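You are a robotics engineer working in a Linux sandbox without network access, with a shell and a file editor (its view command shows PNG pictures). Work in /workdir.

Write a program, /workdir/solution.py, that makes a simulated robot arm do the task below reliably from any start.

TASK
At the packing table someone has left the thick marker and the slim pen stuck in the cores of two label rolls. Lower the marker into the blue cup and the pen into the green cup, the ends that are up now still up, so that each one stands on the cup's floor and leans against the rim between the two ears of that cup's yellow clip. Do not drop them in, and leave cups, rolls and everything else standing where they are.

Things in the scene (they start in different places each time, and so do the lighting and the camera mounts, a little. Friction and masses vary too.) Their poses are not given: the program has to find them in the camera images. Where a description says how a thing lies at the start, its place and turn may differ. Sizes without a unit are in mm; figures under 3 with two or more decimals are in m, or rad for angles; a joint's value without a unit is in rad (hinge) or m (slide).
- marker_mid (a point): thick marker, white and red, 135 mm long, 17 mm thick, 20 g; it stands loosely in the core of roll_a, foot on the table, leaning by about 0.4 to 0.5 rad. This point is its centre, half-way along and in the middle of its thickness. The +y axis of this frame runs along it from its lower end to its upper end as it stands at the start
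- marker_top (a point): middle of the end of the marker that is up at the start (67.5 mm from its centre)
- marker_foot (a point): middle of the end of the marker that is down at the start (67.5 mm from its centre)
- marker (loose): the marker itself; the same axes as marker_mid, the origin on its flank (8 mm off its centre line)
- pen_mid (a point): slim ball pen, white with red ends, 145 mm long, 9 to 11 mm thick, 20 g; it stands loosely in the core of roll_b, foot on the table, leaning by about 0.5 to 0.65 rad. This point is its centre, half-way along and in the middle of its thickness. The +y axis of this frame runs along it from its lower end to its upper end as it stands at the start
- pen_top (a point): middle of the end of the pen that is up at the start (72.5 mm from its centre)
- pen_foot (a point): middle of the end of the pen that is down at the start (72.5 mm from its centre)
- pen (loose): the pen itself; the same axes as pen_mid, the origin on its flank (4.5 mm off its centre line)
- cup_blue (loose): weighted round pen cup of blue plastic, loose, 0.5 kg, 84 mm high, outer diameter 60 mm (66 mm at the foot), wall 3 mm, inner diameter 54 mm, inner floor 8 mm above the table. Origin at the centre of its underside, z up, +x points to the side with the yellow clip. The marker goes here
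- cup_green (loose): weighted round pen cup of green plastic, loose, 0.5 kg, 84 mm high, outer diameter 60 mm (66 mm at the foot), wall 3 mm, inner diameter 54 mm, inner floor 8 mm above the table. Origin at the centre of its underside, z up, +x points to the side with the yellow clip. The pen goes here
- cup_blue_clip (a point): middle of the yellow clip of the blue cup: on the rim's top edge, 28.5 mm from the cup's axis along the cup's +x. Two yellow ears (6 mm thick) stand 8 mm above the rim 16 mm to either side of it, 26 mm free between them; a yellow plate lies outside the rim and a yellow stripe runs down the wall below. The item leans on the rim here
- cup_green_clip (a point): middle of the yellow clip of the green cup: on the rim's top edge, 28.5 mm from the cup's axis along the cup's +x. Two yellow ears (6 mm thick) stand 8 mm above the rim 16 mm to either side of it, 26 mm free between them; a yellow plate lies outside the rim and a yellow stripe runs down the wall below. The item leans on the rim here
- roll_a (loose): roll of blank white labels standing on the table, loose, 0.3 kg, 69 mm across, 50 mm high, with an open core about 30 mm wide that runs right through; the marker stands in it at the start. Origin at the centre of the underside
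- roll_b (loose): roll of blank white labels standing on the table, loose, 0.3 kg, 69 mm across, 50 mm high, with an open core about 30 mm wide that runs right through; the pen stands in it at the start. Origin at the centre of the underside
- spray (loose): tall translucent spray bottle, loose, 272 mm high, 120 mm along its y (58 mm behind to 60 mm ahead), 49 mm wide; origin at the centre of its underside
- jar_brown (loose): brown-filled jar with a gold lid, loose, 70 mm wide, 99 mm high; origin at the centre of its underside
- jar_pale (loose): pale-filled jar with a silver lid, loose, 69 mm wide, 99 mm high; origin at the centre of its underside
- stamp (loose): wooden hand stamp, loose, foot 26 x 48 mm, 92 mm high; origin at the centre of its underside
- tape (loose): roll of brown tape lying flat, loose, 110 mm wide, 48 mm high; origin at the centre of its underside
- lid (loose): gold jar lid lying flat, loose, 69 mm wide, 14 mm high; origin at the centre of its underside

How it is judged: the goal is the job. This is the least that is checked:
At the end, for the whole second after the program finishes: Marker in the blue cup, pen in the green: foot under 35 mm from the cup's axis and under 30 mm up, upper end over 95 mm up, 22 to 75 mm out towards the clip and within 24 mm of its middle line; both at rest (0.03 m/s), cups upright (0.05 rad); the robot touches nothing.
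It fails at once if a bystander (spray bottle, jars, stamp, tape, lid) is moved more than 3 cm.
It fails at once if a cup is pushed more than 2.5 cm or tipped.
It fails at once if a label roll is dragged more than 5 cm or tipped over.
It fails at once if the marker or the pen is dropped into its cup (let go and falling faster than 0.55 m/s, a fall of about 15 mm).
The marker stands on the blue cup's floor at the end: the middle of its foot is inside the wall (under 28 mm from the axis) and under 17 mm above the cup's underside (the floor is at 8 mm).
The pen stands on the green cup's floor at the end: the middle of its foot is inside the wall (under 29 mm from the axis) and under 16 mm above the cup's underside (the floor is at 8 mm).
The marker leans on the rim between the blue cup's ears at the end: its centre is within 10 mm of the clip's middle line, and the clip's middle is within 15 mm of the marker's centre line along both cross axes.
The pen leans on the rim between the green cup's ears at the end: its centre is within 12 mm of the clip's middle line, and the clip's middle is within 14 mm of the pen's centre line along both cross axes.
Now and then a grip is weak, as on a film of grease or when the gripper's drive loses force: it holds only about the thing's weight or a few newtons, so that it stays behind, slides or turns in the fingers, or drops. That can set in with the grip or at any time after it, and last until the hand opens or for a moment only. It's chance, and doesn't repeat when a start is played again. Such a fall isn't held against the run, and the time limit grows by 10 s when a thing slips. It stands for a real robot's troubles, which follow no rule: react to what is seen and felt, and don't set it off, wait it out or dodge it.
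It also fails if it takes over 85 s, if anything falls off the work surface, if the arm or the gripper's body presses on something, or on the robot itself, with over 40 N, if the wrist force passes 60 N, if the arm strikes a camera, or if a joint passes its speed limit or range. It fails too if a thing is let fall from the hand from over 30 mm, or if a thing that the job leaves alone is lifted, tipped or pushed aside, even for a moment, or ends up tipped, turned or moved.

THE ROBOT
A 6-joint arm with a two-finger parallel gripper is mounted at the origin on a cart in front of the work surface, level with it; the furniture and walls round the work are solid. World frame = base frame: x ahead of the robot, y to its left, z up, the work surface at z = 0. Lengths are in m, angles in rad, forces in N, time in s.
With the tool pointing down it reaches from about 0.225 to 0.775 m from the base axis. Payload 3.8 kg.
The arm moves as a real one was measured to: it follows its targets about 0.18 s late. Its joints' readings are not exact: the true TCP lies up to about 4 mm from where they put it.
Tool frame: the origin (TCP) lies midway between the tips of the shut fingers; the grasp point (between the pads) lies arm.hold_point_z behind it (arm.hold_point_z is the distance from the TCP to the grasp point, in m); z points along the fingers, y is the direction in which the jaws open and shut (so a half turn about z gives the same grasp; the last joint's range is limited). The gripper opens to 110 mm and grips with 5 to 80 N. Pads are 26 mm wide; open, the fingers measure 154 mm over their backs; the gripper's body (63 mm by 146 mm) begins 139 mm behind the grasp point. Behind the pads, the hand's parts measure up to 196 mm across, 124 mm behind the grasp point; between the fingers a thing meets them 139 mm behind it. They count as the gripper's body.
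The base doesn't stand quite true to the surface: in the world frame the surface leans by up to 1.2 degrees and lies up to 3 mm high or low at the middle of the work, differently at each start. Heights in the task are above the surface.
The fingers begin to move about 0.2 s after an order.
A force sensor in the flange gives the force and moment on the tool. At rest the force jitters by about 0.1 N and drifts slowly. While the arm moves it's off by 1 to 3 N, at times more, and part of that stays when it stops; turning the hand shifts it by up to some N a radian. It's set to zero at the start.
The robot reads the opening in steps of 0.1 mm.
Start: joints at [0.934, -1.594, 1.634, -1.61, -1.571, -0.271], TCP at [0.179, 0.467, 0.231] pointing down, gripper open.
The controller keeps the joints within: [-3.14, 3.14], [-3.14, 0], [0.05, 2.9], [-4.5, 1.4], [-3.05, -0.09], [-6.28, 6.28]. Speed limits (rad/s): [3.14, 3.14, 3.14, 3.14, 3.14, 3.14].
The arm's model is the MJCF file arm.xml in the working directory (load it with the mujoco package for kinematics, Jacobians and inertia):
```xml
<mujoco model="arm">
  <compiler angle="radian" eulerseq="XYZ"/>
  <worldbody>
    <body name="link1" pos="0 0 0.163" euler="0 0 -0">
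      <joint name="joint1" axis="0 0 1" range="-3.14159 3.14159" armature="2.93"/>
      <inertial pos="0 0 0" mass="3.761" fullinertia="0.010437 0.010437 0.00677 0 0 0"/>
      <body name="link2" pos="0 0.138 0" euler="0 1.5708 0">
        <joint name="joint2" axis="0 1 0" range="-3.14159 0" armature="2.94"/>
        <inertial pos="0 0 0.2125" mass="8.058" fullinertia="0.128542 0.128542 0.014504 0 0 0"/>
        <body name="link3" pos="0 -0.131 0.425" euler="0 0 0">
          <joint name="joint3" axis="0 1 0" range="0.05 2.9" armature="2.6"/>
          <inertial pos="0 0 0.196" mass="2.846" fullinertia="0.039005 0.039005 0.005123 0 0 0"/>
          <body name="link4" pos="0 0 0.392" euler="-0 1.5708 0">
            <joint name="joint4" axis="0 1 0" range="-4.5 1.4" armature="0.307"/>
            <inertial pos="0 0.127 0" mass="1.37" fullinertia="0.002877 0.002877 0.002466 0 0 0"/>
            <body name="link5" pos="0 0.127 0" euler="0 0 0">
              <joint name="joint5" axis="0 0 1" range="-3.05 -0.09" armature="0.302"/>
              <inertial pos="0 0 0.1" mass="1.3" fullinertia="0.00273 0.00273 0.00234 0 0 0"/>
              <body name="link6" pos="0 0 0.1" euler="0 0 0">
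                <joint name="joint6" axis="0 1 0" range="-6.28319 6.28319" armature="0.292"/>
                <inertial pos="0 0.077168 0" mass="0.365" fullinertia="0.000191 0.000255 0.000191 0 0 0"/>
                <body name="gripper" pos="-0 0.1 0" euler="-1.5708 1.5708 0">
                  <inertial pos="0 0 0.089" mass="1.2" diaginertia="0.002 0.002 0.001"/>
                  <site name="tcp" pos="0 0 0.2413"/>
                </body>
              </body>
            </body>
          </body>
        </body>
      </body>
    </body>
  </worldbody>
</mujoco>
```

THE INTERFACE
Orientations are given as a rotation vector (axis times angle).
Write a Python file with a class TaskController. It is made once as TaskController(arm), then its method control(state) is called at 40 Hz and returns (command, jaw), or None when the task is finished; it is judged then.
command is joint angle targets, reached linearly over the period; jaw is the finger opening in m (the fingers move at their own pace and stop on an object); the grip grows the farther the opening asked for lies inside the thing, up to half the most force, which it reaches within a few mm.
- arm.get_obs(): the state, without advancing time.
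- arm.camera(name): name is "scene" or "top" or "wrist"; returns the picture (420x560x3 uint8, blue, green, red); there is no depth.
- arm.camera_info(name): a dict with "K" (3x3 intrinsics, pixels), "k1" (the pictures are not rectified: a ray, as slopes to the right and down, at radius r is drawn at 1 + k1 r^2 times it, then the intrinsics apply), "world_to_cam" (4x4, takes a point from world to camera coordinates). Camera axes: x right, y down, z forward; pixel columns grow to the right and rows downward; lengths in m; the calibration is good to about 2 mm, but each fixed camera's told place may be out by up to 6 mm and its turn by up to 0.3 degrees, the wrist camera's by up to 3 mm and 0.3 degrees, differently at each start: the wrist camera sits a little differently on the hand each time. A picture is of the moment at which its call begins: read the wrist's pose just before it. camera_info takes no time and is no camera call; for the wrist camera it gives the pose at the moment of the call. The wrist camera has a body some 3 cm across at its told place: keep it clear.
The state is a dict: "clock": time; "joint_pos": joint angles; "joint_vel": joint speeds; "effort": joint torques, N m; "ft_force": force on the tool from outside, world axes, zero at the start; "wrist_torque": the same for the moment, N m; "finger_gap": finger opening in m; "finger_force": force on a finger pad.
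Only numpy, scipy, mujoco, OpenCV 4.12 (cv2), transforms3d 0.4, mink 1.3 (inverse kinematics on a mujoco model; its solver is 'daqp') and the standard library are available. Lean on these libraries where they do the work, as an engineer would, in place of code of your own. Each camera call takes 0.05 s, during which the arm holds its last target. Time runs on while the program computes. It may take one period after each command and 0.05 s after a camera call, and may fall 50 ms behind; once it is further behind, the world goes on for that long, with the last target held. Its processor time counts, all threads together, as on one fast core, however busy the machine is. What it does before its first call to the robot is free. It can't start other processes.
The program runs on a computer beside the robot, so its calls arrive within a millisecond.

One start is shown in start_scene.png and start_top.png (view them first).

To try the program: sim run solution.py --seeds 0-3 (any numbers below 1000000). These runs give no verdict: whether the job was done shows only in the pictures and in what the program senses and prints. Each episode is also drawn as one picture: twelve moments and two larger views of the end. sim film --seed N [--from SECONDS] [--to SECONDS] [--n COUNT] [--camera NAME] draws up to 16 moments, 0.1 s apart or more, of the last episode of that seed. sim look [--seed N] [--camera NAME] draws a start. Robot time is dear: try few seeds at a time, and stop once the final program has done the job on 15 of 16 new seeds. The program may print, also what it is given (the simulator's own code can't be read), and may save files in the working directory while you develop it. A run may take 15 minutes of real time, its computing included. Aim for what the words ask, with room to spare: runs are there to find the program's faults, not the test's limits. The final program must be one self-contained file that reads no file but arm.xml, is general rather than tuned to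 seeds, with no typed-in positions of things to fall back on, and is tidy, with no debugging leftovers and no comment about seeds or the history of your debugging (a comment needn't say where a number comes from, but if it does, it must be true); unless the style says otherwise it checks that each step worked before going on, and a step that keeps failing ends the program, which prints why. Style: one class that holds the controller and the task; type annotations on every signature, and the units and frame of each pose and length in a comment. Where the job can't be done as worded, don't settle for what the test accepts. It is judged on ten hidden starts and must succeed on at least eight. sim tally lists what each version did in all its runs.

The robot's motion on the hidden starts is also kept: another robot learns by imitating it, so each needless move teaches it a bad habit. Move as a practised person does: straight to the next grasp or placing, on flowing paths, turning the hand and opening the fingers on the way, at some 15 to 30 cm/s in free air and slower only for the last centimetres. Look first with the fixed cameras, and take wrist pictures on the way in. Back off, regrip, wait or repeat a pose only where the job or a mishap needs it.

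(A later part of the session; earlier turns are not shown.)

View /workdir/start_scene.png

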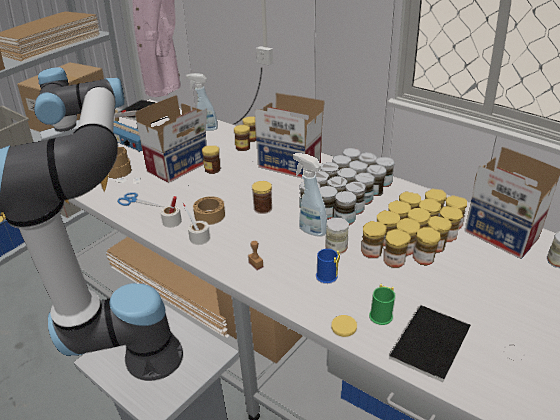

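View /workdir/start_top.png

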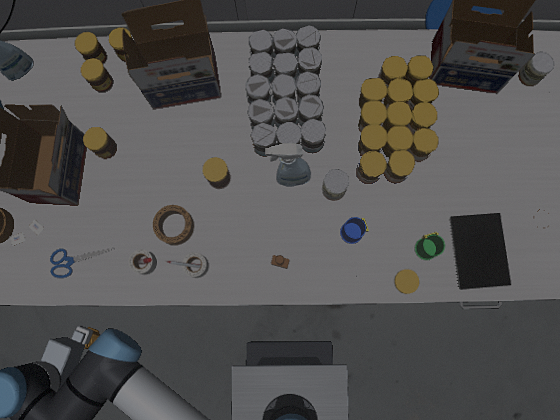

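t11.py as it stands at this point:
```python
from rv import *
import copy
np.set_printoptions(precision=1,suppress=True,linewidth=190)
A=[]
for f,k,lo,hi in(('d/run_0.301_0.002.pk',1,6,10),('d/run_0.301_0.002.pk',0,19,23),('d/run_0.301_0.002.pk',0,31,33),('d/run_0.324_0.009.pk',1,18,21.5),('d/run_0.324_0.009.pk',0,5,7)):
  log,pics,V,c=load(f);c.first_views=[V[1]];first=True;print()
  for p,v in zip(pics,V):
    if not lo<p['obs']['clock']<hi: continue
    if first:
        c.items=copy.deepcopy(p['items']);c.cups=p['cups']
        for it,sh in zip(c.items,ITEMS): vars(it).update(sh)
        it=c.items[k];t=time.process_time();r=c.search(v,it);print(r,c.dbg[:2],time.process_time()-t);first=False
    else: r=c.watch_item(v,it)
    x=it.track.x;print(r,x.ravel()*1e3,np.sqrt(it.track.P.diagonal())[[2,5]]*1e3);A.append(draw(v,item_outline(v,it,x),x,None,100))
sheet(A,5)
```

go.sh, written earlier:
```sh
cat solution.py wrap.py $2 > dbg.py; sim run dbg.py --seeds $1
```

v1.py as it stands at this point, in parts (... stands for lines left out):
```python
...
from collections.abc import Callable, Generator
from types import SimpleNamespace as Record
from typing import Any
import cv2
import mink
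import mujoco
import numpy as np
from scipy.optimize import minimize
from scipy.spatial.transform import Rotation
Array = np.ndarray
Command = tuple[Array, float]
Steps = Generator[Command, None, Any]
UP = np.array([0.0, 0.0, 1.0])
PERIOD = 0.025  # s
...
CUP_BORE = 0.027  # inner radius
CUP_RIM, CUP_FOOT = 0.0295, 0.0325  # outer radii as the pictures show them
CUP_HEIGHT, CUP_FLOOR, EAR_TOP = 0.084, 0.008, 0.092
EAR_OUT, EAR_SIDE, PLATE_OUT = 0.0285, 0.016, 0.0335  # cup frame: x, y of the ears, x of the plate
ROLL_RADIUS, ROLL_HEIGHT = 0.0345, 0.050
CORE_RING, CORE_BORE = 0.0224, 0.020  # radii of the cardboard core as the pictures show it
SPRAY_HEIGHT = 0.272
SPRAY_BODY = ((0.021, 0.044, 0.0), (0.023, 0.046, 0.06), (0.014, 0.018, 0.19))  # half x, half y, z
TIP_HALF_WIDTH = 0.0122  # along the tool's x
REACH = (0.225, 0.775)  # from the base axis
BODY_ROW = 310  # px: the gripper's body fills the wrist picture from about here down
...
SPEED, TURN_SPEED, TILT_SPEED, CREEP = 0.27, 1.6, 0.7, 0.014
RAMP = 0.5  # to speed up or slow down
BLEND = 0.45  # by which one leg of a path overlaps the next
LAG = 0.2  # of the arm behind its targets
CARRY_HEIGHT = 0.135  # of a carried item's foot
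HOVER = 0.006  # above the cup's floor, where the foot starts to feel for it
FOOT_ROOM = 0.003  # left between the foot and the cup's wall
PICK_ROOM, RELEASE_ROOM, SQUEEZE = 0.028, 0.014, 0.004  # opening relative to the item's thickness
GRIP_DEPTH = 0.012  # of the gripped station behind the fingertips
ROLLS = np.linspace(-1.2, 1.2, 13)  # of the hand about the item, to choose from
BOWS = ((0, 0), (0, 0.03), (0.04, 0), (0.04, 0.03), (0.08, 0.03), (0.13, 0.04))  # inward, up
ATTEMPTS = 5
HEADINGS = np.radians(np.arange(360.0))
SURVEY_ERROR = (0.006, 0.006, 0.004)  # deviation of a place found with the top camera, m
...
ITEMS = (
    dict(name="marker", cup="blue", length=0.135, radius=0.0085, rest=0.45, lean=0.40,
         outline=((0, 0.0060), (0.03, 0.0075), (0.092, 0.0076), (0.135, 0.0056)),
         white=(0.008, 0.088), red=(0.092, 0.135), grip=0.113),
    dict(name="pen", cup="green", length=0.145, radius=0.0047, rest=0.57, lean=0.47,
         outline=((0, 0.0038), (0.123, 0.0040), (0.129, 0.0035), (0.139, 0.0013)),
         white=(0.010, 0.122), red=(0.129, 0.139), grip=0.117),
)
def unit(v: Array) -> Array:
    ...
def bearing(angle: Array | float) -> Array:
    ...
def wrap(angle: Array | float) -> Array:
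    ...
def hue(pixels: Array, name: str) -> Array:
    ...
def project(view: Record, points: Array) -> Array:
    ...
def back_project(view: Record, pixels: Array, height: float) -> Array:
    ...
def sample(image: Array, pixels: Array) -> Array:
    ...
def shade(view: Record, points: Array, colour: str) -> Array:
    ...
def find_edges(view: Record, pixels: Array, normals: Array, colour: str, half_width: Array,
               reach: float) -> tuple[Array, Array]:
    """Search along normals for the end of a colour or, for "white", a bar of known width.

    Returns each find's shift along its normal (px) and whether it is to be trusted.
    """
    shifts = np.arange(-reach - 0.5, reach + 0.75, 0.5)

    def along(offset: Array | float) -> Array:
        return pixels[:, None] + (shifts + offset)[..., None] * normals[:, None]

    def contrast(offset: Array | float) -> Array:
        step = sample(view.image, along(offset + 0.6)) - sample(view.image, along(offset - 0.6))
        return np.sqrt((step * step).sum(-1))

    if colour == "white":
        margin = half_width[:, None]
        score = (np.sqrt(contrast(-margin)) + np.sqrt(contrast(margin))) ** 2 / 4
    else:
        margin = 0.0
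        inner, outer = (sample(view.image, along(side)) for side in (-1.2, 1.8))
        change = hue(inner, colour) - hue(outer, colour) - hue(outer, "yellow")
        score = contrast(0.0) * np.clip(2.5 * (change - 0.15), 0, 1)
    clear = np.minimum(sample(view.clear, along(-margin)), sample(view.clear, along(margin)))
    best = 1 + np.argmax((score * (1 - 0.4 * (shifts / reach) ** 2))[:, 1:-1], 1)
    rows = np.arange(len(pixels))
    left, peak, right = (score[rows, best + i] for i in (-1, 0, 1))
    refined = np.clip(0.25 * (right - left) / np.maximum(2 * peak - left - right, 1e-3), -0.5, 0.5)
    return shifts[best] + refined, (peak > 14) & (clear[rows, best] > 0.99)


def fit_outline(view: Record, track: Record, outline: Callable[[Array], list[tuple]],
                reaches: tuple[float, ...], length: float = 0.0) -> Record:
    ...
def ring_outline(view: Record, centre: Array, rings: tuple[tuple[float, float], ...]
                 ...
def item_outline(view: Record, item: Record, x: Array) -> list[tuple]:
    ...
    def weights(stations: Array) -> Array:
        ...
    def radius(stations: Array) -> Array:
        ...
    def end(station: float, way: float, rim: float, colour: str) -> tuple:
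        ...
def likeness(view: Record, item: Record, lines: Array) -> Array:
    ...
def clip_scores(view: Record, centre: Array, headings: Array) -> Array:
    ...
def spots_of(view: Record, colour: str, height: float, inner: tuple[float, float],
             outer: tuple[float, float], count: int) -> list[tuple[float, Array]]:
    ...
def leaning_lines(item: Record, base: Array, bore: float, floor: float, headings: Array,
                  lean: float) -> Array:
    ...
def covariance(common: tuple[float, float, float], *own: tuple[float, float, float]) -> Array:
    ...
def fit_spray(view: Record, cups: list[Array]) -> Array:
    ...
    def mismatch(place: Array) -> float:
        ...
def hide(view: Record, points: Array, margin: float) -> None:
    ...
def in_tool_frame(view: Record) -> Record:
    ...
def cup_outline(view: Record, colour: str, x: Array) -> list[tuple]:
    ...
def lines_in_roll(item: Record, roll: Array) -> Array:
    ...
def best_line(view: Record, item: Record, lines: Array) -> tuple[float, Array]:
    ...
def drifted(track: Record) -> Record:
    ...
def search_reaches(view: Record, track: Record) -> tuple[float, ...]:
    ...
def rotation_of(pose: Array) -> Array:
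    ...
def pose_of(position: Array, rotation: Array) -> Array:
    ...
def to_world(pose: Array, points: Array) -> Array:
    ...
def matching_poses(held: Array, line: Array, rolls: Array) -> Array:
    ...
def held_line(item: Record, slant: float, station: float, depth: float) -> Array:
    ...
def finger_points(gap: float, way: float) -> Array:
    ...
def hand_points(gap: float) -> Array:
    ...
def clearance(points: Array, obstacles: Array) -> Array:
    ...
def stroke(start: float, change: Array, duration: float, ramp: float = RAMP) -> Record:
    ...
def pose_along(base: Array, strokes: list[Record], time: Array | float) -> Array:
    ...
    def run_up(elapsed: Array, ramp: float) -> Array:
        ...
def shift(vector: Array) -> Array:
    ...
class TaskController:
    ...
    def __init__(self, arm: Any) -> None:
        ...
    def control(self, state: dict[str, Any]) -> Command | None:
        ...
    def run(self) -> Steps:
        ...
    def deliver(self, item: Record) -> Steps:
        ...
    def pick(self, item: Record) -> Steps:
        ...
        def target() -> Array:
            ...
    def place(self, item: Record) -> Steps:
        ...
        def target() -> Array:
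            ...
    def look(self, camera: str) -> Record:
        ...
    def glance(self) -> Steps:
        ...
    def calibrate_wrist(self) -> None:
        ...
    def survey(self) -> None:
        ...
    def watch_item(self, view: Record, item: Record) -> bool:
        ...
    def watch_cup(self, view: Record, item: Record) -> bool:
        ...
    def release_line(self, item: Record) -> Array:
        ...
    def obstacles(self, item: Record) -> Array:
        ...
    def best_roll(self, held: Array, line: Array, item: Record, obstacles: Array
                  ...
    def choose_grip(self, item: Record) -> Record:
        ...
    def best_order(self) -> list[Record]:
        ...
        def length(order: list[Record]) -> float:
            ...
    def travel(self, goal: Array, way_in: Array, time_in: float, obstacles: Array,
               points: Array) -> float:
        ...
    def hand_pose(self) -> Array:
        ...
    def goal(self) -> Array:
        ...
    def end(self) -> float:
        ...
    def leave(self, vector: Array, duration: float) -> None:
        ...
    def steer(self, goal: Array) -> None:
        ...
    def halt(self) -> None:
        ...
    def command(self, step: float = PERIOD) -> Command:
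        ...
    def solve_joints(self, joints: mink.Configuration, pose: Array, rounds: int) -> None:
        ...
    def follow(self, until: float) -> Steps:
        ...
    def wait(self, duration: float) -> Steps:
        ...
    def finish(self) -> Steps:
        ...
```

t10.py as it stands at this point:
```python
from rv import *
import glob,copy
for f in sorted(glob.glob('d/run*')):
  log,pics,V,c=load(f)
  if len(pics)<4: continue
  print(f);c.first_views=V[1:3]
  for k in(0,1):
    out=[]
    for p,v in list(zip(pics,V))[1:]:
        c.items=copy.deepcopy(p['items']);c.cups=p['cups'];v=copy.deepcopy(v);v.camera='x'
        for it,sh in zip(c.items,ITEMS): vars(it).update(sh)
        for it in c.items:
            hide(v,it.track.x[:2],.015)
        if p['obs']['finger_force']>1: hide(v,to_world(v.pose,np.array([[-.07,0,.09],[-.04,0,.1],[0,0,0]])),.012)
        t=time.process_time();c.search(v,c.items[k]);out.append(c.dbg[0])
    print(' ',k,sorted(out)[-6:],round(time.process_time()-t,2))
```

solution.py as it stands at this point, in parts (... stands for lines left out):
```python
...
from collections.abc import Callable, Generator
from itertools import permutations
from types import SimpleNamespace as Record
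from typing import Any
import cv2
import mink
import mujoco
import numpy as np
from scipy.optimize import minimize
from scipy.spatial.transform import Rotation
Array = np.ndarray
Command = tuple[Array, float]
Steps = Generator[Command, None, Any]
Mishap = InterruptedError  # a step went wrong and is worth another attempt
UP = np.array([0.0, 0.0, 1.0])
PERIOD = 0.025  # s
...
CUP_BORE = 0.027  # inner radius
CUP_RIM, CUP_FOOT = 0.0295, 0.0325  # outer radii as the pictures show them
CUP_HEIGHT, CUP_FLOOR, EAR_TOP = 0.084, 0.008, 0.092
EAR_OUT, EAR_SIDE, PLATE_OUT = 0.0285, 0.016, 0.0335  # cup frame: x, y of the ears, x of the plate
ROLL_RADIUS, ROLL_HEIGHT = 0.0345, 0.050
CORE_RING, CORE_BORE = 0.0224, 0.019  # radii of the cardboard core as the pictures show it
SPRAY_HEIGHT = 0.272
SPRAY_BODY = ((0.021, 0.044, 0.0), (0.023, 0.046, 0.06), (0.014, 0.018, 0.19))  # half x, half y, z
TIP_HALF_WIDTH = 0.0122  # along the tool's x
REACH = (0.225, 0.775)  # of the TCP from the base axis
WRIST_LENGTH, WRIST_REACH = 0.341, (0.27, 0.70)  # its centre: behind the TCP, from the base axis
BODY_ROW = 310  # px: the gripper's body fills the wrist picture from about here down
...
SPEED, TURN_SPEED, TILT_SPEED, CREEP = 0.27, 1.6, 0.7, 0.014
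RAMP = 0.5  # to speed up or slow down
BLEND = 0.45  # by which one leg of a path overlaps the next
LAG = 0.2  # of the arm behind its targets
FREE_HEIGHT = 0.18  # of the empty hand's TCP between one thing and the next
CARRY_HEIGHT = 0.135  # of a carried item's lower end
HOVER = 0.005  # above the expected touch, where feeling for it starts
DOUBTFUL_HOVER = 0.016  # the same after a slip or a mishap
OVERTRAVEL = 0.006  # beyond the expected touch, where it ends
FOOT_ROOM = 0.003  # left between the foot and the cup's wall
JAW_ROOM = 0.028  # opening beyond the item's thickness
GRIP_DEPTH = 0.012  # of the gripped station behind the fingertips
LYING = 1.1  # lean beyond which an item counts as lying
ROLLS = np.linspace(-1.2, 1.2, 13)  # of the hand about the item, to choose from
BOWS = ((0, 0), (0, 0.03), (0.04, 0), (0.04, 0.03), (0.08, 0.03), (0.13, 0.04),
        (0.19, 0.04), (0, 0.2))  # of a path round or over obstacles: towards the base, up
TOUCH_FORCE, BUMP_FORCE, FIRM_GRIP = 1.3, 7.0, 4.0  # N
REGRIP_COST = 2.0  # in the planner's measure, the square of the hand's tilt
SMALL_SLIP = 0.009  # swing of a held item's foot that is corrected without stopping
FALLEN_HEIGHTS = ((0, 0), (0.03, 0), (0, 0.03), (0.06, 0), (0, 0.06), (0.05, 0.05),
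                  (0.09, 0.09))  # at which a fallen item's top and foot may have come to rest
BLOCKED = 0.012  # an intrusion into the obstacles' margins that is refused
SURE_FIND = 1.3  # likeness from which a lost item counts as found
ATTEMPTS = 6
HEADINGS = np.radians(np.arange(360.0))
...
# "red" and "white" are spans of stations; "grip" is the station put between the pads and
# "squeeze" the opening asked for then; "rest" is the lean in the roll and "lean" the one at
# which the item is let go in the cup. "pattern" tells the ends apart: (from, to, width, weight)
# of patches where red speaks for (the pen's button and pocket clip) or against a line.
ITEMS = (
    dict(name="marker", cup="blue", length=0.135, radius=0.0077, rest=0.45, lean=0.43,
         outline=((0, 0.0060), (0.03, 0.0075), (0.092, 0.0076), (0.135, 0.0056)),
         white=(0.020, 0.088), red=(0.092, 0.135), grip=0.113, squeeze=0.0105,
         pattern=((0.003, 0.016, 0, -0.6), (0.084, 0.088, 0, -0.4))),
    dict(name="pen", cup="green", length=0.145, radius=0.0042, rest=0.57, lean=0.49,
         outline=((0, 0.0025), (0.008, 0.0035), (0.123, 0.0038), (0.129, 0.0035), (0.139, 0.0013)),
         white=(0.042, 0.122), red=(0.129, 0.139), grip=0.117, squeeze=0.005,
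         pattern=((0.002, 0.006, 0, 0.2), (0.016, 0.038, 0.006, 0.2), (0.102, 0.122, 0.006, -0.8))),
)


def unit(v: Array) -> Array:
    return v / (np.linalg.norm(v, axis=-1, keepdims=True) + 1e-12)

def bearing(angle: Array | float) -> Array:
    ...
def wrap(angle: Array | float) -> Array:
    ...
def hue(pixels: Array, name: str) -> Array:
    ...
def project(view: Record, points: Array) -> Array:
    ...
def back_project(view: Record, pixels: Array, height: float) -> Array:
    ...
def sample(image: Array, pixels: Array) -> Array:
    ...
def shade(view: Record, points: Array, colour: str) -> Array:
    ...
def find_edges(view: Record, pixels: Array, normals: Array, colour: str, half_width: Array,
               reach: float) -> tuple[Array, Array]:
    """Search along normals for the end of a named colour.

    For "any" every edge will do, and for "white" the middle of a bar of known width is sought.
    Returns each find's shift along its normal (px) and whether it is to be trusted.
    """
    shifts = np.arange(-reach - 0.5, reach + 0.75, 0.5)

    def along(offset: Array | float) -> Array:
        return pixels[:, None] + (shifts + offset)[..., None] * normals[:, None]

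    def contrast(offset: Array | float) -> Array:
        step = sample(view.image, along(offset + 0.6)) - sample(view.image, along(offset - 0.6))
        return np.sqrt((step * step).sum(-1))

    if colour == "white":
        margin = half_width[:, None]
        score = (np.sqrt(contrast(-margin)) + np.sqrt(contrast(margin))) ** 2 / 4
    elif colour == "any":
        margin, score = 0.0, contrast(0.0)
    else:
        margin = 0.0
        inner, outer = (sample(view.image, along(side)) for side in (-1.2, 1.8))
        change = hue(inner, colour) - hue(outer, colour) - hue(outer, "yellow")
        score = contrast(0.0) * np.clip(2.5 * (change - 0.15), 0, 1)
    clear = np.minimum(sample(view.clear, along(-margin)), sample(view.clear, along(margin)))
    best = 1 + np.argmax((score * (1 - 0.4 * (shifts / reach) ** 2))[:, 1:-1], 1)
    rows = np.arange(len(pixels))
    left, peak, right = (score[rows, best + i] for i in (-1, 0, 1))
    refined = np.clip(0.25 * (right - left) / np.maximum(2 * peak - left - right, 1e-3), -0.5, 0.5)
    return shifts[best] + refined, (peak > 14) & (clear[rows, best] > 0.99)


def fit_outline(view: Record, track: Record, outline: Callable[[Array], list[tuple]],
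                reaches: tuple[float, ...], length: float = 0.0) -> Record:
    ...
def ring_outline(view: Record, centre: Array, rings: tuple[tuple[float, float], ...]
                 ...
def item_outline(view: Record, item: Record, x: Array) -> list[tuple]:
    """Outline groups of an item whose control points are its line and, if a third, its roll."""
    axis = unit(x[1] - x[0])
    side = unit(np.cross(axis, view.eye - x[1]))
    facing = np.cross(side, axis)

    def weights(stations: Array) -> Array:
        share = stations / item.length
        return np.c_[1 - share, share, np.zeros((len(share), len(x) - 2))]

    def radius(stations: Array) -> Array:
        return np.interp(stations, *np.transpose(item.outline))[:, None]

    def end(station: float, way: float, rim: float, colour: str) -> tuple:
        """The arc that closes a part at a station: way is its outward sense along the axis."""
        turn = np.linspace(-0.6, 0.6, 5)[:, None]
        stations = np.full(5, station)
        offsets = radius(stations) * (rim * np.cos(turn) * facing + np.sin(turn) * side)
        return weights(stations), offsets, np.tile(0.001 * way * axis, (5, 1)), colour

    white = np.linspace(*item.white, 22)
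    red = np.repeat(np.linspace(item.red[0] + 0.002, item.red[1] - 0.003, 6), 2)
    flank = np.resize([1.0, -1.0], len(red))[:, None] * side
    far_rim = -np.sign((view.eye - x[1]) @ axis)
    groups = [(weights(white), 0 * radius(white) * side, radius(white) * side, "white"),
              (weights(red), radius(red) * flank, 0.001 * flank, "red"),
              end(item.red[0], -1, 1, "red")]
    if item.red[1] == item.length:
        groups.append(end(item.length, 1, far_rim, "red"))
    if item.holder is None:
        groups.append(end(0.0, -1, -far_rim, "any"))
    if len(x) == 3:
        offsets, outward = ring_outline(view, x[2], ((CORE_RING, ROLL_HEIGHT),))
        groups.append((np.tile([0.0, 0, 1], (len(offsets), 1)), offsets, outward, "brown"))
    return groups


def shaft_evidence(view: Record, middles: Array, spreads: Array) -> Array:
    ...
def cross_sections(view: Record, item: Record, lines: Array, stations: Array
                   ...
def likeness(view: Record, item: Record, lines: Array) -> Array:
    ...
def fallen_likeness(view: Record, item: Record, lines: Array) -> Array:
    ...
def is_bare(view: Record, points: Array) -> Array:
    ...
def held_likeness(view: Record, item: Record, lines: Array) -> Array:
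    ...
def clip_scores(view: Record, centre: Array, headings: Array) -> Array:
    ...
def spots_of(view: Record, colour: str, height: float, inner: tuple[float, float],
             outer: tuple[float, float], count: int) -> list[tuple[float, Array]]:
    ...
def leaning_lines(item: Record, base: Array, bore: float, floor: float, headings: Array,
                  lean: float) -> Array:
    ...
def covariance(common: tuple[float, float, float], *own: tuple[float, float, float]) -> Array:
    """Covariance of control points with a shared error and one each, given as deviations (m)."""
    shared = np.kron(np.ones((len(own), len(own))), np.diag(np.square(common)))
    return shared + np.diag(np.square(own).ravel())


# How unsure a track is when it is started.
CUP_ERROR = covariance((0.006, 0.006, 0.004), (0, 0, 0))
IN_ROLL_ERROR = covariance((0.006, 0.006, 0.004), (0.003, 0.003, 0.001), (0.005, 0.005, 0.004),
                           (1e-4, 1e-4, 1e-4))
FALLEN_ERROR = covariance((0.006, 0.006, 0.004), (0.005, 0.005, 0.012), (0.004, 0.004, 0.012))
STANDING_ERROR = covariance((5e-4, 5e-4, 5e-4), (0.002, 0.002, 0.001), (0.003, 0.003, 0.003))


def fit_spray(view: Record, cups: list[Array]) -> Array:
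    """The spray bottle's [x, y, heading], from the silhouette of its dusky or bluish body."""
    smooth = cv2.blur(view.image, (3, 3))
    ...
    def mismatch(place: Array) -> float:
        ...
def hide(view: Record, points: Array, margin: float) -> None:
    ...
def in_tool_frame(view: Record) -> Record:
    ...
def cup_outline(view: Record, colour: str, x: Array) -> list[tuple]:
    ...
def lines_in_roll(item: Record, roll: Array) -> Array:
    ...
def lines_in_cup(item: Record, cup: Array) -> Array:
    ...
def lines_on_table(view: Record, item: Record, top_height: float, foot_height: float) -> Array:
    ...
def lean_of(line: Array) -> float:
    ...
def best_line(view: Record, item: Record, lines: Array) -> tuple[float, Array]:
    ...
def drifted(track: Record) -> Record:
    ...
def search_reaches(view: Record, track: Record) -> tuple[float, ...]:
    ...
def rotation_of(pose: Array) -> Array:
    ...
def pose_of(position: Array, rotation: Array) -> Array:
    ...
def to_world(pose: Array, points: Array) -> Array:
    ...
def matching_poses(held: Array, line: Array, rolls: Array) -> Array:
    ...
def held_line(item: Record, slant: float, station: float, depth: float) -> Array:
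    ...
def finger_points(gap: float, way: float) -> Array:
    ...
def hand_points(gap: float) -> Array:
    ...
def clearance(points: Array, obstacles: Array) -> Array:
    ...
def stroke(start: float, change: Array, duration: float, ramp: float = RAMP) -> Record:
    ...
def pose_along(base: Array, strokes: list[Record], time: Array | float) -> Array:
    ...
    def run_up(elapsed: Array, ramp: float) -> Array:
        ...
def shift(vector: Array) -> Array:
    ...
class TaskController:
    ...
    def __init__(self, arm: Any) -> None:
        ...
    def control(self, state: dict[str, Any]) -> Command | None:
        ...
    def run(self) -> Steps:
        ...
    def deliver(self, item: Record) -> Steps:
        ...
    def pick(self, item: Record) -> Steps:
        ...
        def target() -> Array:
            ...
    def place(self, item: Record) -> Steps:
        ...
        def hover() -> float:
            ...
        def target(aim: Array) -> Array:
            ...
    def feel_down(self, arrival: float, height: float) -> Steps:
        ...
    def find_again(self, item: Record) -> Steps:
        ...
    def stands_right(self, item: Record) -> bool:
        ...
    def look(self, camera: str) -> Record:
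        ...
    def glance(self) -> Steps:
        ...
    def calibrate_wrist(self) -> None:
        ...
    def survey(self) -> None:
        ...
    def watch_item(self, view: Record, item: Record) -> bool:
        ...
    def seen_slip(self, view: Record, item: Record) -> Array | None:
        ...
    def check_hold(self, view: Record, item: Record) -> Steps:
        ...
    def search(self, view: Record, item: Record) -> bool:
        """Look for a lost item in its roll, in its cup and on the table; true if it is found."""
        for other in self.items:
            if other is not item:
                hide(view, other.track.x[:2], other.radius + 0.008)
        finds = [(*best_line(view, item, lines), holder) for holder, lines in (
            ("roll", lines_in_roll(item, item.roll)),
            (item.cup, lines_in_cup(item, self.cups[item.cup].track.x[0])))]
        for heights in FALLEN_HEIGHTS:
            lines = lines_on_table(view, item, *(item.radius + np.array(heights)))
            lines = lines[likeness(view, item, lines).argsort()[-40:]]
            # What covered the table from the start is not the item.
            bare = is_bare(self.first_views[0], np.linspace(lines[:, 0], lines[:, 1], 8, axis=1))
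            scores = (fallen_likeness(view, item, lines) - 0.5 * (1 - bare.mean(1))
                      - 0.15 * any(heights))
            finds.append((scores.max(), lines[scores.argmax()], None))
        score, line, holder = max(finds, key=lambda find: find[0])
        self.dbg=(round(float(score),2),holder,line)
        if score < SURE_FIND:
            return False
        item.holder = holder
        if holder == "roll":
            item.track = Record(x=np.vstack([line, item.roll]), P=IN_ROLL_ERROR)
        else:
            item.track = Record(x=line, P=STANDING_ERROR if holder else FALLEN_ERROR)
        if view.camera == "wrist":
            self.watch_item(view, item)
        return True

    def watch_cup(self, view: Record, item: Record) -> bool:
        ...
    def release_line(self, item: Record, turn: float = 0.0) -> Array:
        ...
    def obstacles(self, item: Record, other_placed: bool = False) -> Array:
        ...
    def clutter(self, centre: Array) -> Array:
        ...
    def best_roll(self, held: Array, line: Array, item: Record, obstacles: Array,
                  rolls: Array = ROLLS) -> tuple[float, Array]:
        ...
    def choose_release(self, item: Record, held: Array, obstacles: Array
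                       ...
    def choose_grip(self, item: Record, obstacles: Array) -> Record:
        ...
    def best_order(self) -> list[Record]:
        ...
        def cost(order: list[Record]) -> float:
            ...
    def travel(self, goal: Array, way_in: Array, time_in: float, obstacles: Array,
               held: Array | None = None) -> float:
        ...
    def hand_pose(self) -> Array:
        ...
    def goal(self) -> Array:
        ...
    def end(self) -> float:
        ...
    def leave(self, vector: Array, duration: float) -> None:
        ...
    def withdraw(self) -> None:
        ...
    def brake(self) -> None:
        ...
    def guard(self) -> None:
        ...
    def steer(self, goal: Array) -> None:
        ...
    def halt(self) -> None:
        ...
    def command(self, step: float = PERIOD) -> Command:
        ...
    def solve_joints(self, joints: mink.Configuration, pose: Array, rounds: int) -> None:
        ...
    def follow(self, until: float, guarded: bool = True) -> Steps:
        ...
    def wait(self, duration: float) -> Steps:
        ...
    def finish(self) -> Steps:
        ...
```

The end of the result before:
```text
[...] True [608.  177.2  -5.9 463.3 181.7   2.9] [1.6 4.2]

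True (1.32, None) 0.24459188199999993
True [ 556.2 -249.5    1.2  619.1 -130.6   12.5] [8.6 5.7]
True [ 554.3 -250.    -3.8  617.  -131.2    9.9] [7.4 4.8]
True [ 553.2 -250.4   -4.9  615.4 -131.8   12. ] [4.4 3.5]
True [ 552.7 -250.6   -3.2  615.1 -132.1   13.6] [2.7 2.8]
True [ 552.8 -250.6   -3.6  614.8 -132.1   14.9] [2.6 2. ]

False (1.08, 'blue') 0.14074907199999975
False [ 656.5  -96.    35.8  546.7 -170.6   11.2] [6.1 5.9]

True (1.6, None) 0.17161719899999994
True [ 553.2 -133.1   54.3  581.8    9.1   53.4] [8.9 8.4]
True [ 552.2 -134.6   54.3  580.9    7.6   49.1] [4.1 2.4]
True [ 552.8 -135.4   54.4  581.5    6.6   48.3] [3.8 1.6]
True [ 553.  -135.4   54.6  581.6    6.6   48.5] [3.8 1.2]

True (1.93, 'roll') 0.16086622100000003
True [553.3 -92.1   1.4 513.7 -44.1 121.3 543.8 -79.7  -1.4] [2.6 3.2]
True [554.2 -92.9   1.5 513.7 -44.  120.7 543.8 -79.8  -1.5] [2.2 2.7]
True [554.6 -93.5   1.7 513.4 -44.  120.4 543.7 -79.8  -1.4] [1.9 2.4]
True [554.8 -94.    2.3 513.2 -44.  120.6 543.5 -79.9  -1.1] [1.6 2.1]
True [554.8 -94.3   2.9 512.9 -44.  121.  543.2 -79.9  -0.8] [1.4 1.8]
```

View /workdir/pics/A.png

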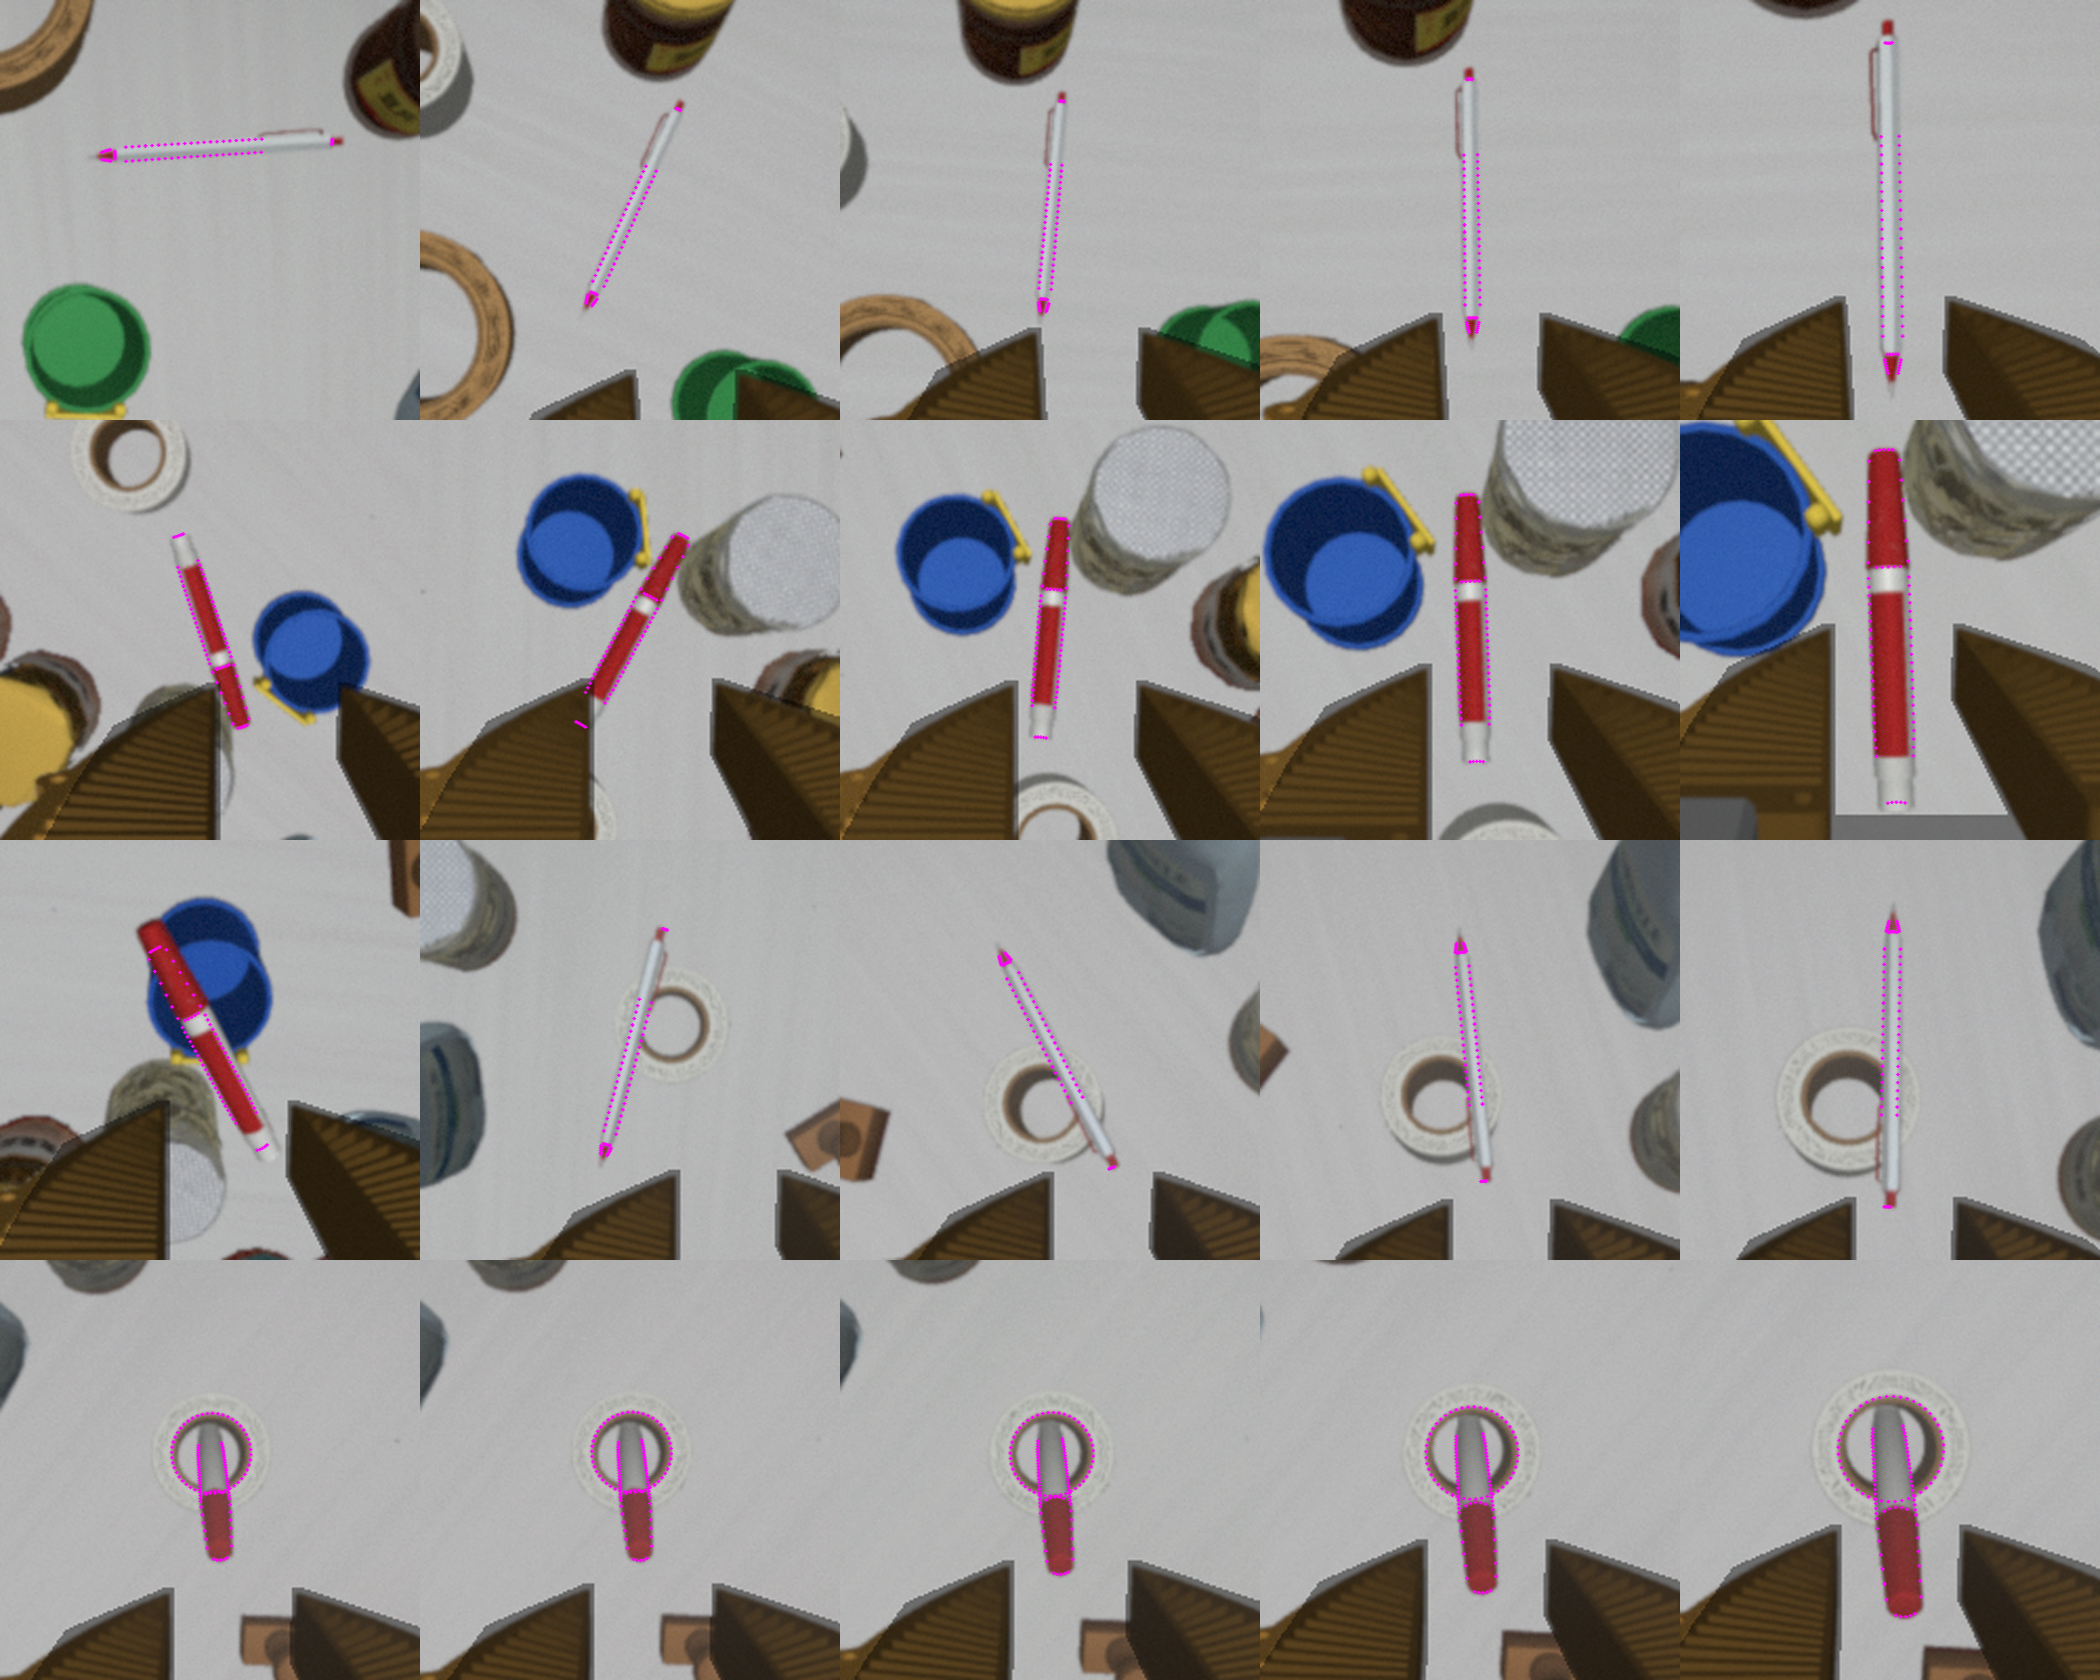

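```bash
cd /workdir; python - <<'E'
exec(open('ed.py').read())
rep('''    if item.holder is None:
        groups.append(end(0.0, -1, -far_rim, "any"))
''','''    if item.red_foot and item.holder is None:
        groups.append(end(0.0, -1, -far_rim, "red"))
''')
rep('''    elif colour == "any":
        margin, score = 0.0, contrast(0.0)
''','')
rep('''the end of a named colour.

    For "any" every edge will do, and for "white" the middle of a bar of known width is sought.
''','''the end of a colour or, for "white", a bar of known width.

''')
rep("squeeze=0.0105,\n","squeeze=0.0105, red_foot=False,\n");rep("squeeze=0.005,\n","squeeze=0.005, red_foot=True,\n")
rep("FALLEN_ERROR = covariance((0.006, 0.006, 0.004), (0.005, 0.005, 0.012), (0.004, 0.004, 0.012))","FLAT_ERROR = covariance((0.006, 0.006, 0.004), (0.004, 0.004, 0.003), (0.003, 0.003, 0.003))\nPROPPED_ERROR = covariance((0.006, 0.006, 0.004), (0.005, 0.005, 0.012), (0.004, 0.004, 0.012))")
rep('''        else:
            item.track = Record(x=line, P=STANDING_ERROR if holder else FALLEN_ERROR)
''','''        elif holder:
            item.track = Record(x=line, P=STANDING_ERROR)
        else:
            item.track = Record(x=line, P=PROPPED_ERROR if line[:, 2].max() > 0.02 else FLAT_ERROR)
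''')
save()
E
python t11.py | grep -v "^$" | awk 'NR<13'; sed -i 's/c.first_views=V\[1:3\]/c.first_views=V[1:2]/; s/out.append(c.dbg\[0\])/out.append((c.dbg[0],round(p["obs"]["clock"],1),c.dbg[1]))/;s/sorted(out)/sorted(out,key=lambda o:o[0])/' t10.py; python t10.py; rm d/run*; sed -i 's/WHEN=.*/WHEN=[1.6,None,1.6]/' drop.py;  sh go.sh 2-3 drop.py; sim tally | tail -2
```

```text
True (1.65, None) 0.16869027799999992
True [611.8 177.2   6.5 466.9 181.4   5. ] [2.2 4.5]
True [610.4 177.9   6.1 465.4 182.5   3.4] [1.7 3.5]
True [609.7 178.5   6.3 464.8 183.1   3.3] [1.5 3.4]
True [609.4 178.3   6.6 464.5 182.8   3.7] [1.6 3.4]
True [608.7 177.7   7.3 463.8 182.2   4.7] [1.5 3.2]
True (1.32, None) 0.16050125199999998
True [ 555.2 -250.1    8.7  619.1 -131.1   10. ] [4.9 4.6]
True [ 553.2 -250.     6.   617.3 -131.2    6.8] [4.7 4.3]
True [ 552.  -250.6    7.3  615.9 -131.7    8.8] [4.6 4. ]
True [ 551.3 -251.4    8.7  615.  -132.4   11.9] [4.5 3.4]
True [ 550.6 -251.9   11.2  614.2 -132.9   15.6] [4.2 2.3]
d/run_0.301_0.002.pk
  0 [(0.74, 14.1, None), (0.95, 26.4, 'roll'), (0.96, 25.7, 'roll'), (0.96, 25.8, 'roll'), (0.96, 30.6, 'roll'), (0.98, 31.3, 'roll')] 0.15
  1 [(1.14, 12.7, None), (1.17, 25.8, None), (1.18, 27.3, None), (1.19, 5.3, None), (1.32, 14.1, None), (1.33, 12.4, None)] 0.15
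d/run_0.324_0.009.pk
  0 [(0.44, 10.1, None), (0.46, 3.0, None), (0.48, 21.7, None), (0.52, 3.3, None), (0.55, 9.4, None), (0.98, 14.3, 'roll')] 0.18
  1 [(0.55, 3.0, None), (0.58, 25.3, None), (0.61, 10.1, None), (0.67, 21.1, None), (0.71, 0.1, None), (0.83, 21.7, None)] 0.16
seed 2: ran (22.05 s, 0.28 s of it while the program computed)
  peaks (forces smoothed over 0.04 s; joint_speed as a share of its limit): {'wrist_N': 11.89, 'joint_speed': 0.52}
  printed:
    d/run_0.282_-0.020.pk
    7.0 s, marker: it slipped out of the hand
      search 7.6 wrist (1.43, None) [ 501. -180.    8.  538.  -50.    8.]
    14.7 s, marker: the hand met something on its way
    16.0 s, marker: its cup is not where it was expected
    17.5 s, marker: its cup is not where it was expected
    18.9 s, marker: its cup is not where it was expected
    20.4 s, marker: its cup is not where it was expected
    Stopped: the marker was not placed in 6 attempts
seed 3: ran (23.37 s, 0.5 s of it while the program computed)
  peaks (forces smoothed over 0.04 s; joint_speed as a share of its limit): {'wrist_N': 6.56, 'joint_speed': 0.64}
  printed:
    d/run_0.274_-0.009.pk
    7.4 s, marker: it slipped out of the hand
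      search 8.6 wrist (1.92, 'blue') [ 420. -255.    6.  390. -249.  138.]
    19.1 s, pen: it slipped out of the hand
      search 19.7 wrist (0.95, None) [579.  98.   4. 633. 233.   4.]
      search 19.8 top (0.46, None) [ 790. -175.    4.  658. -234.    4.]
      search 21.8 top (1.29, 'roll') [616.  62.   0. 550.  87. 127.]
      search 21.9 wrist (1.53, None) [638. 222.   4. 579.  90.   4.]
    Stopped: there is no free way for the hand
seed 2 drawn, picture: /workdir/pics/film_24_2.png
seed 3 drawn, picture: /workdir/pics/film_24_3.png
2 run
version 7, dbg.py: 2 runs, on seeds 2-3; peak wrist force 12 N, highest fall 114 mm, largest shift of a thing to be left alone 12 mm
The program as it stands hasn't run.
```

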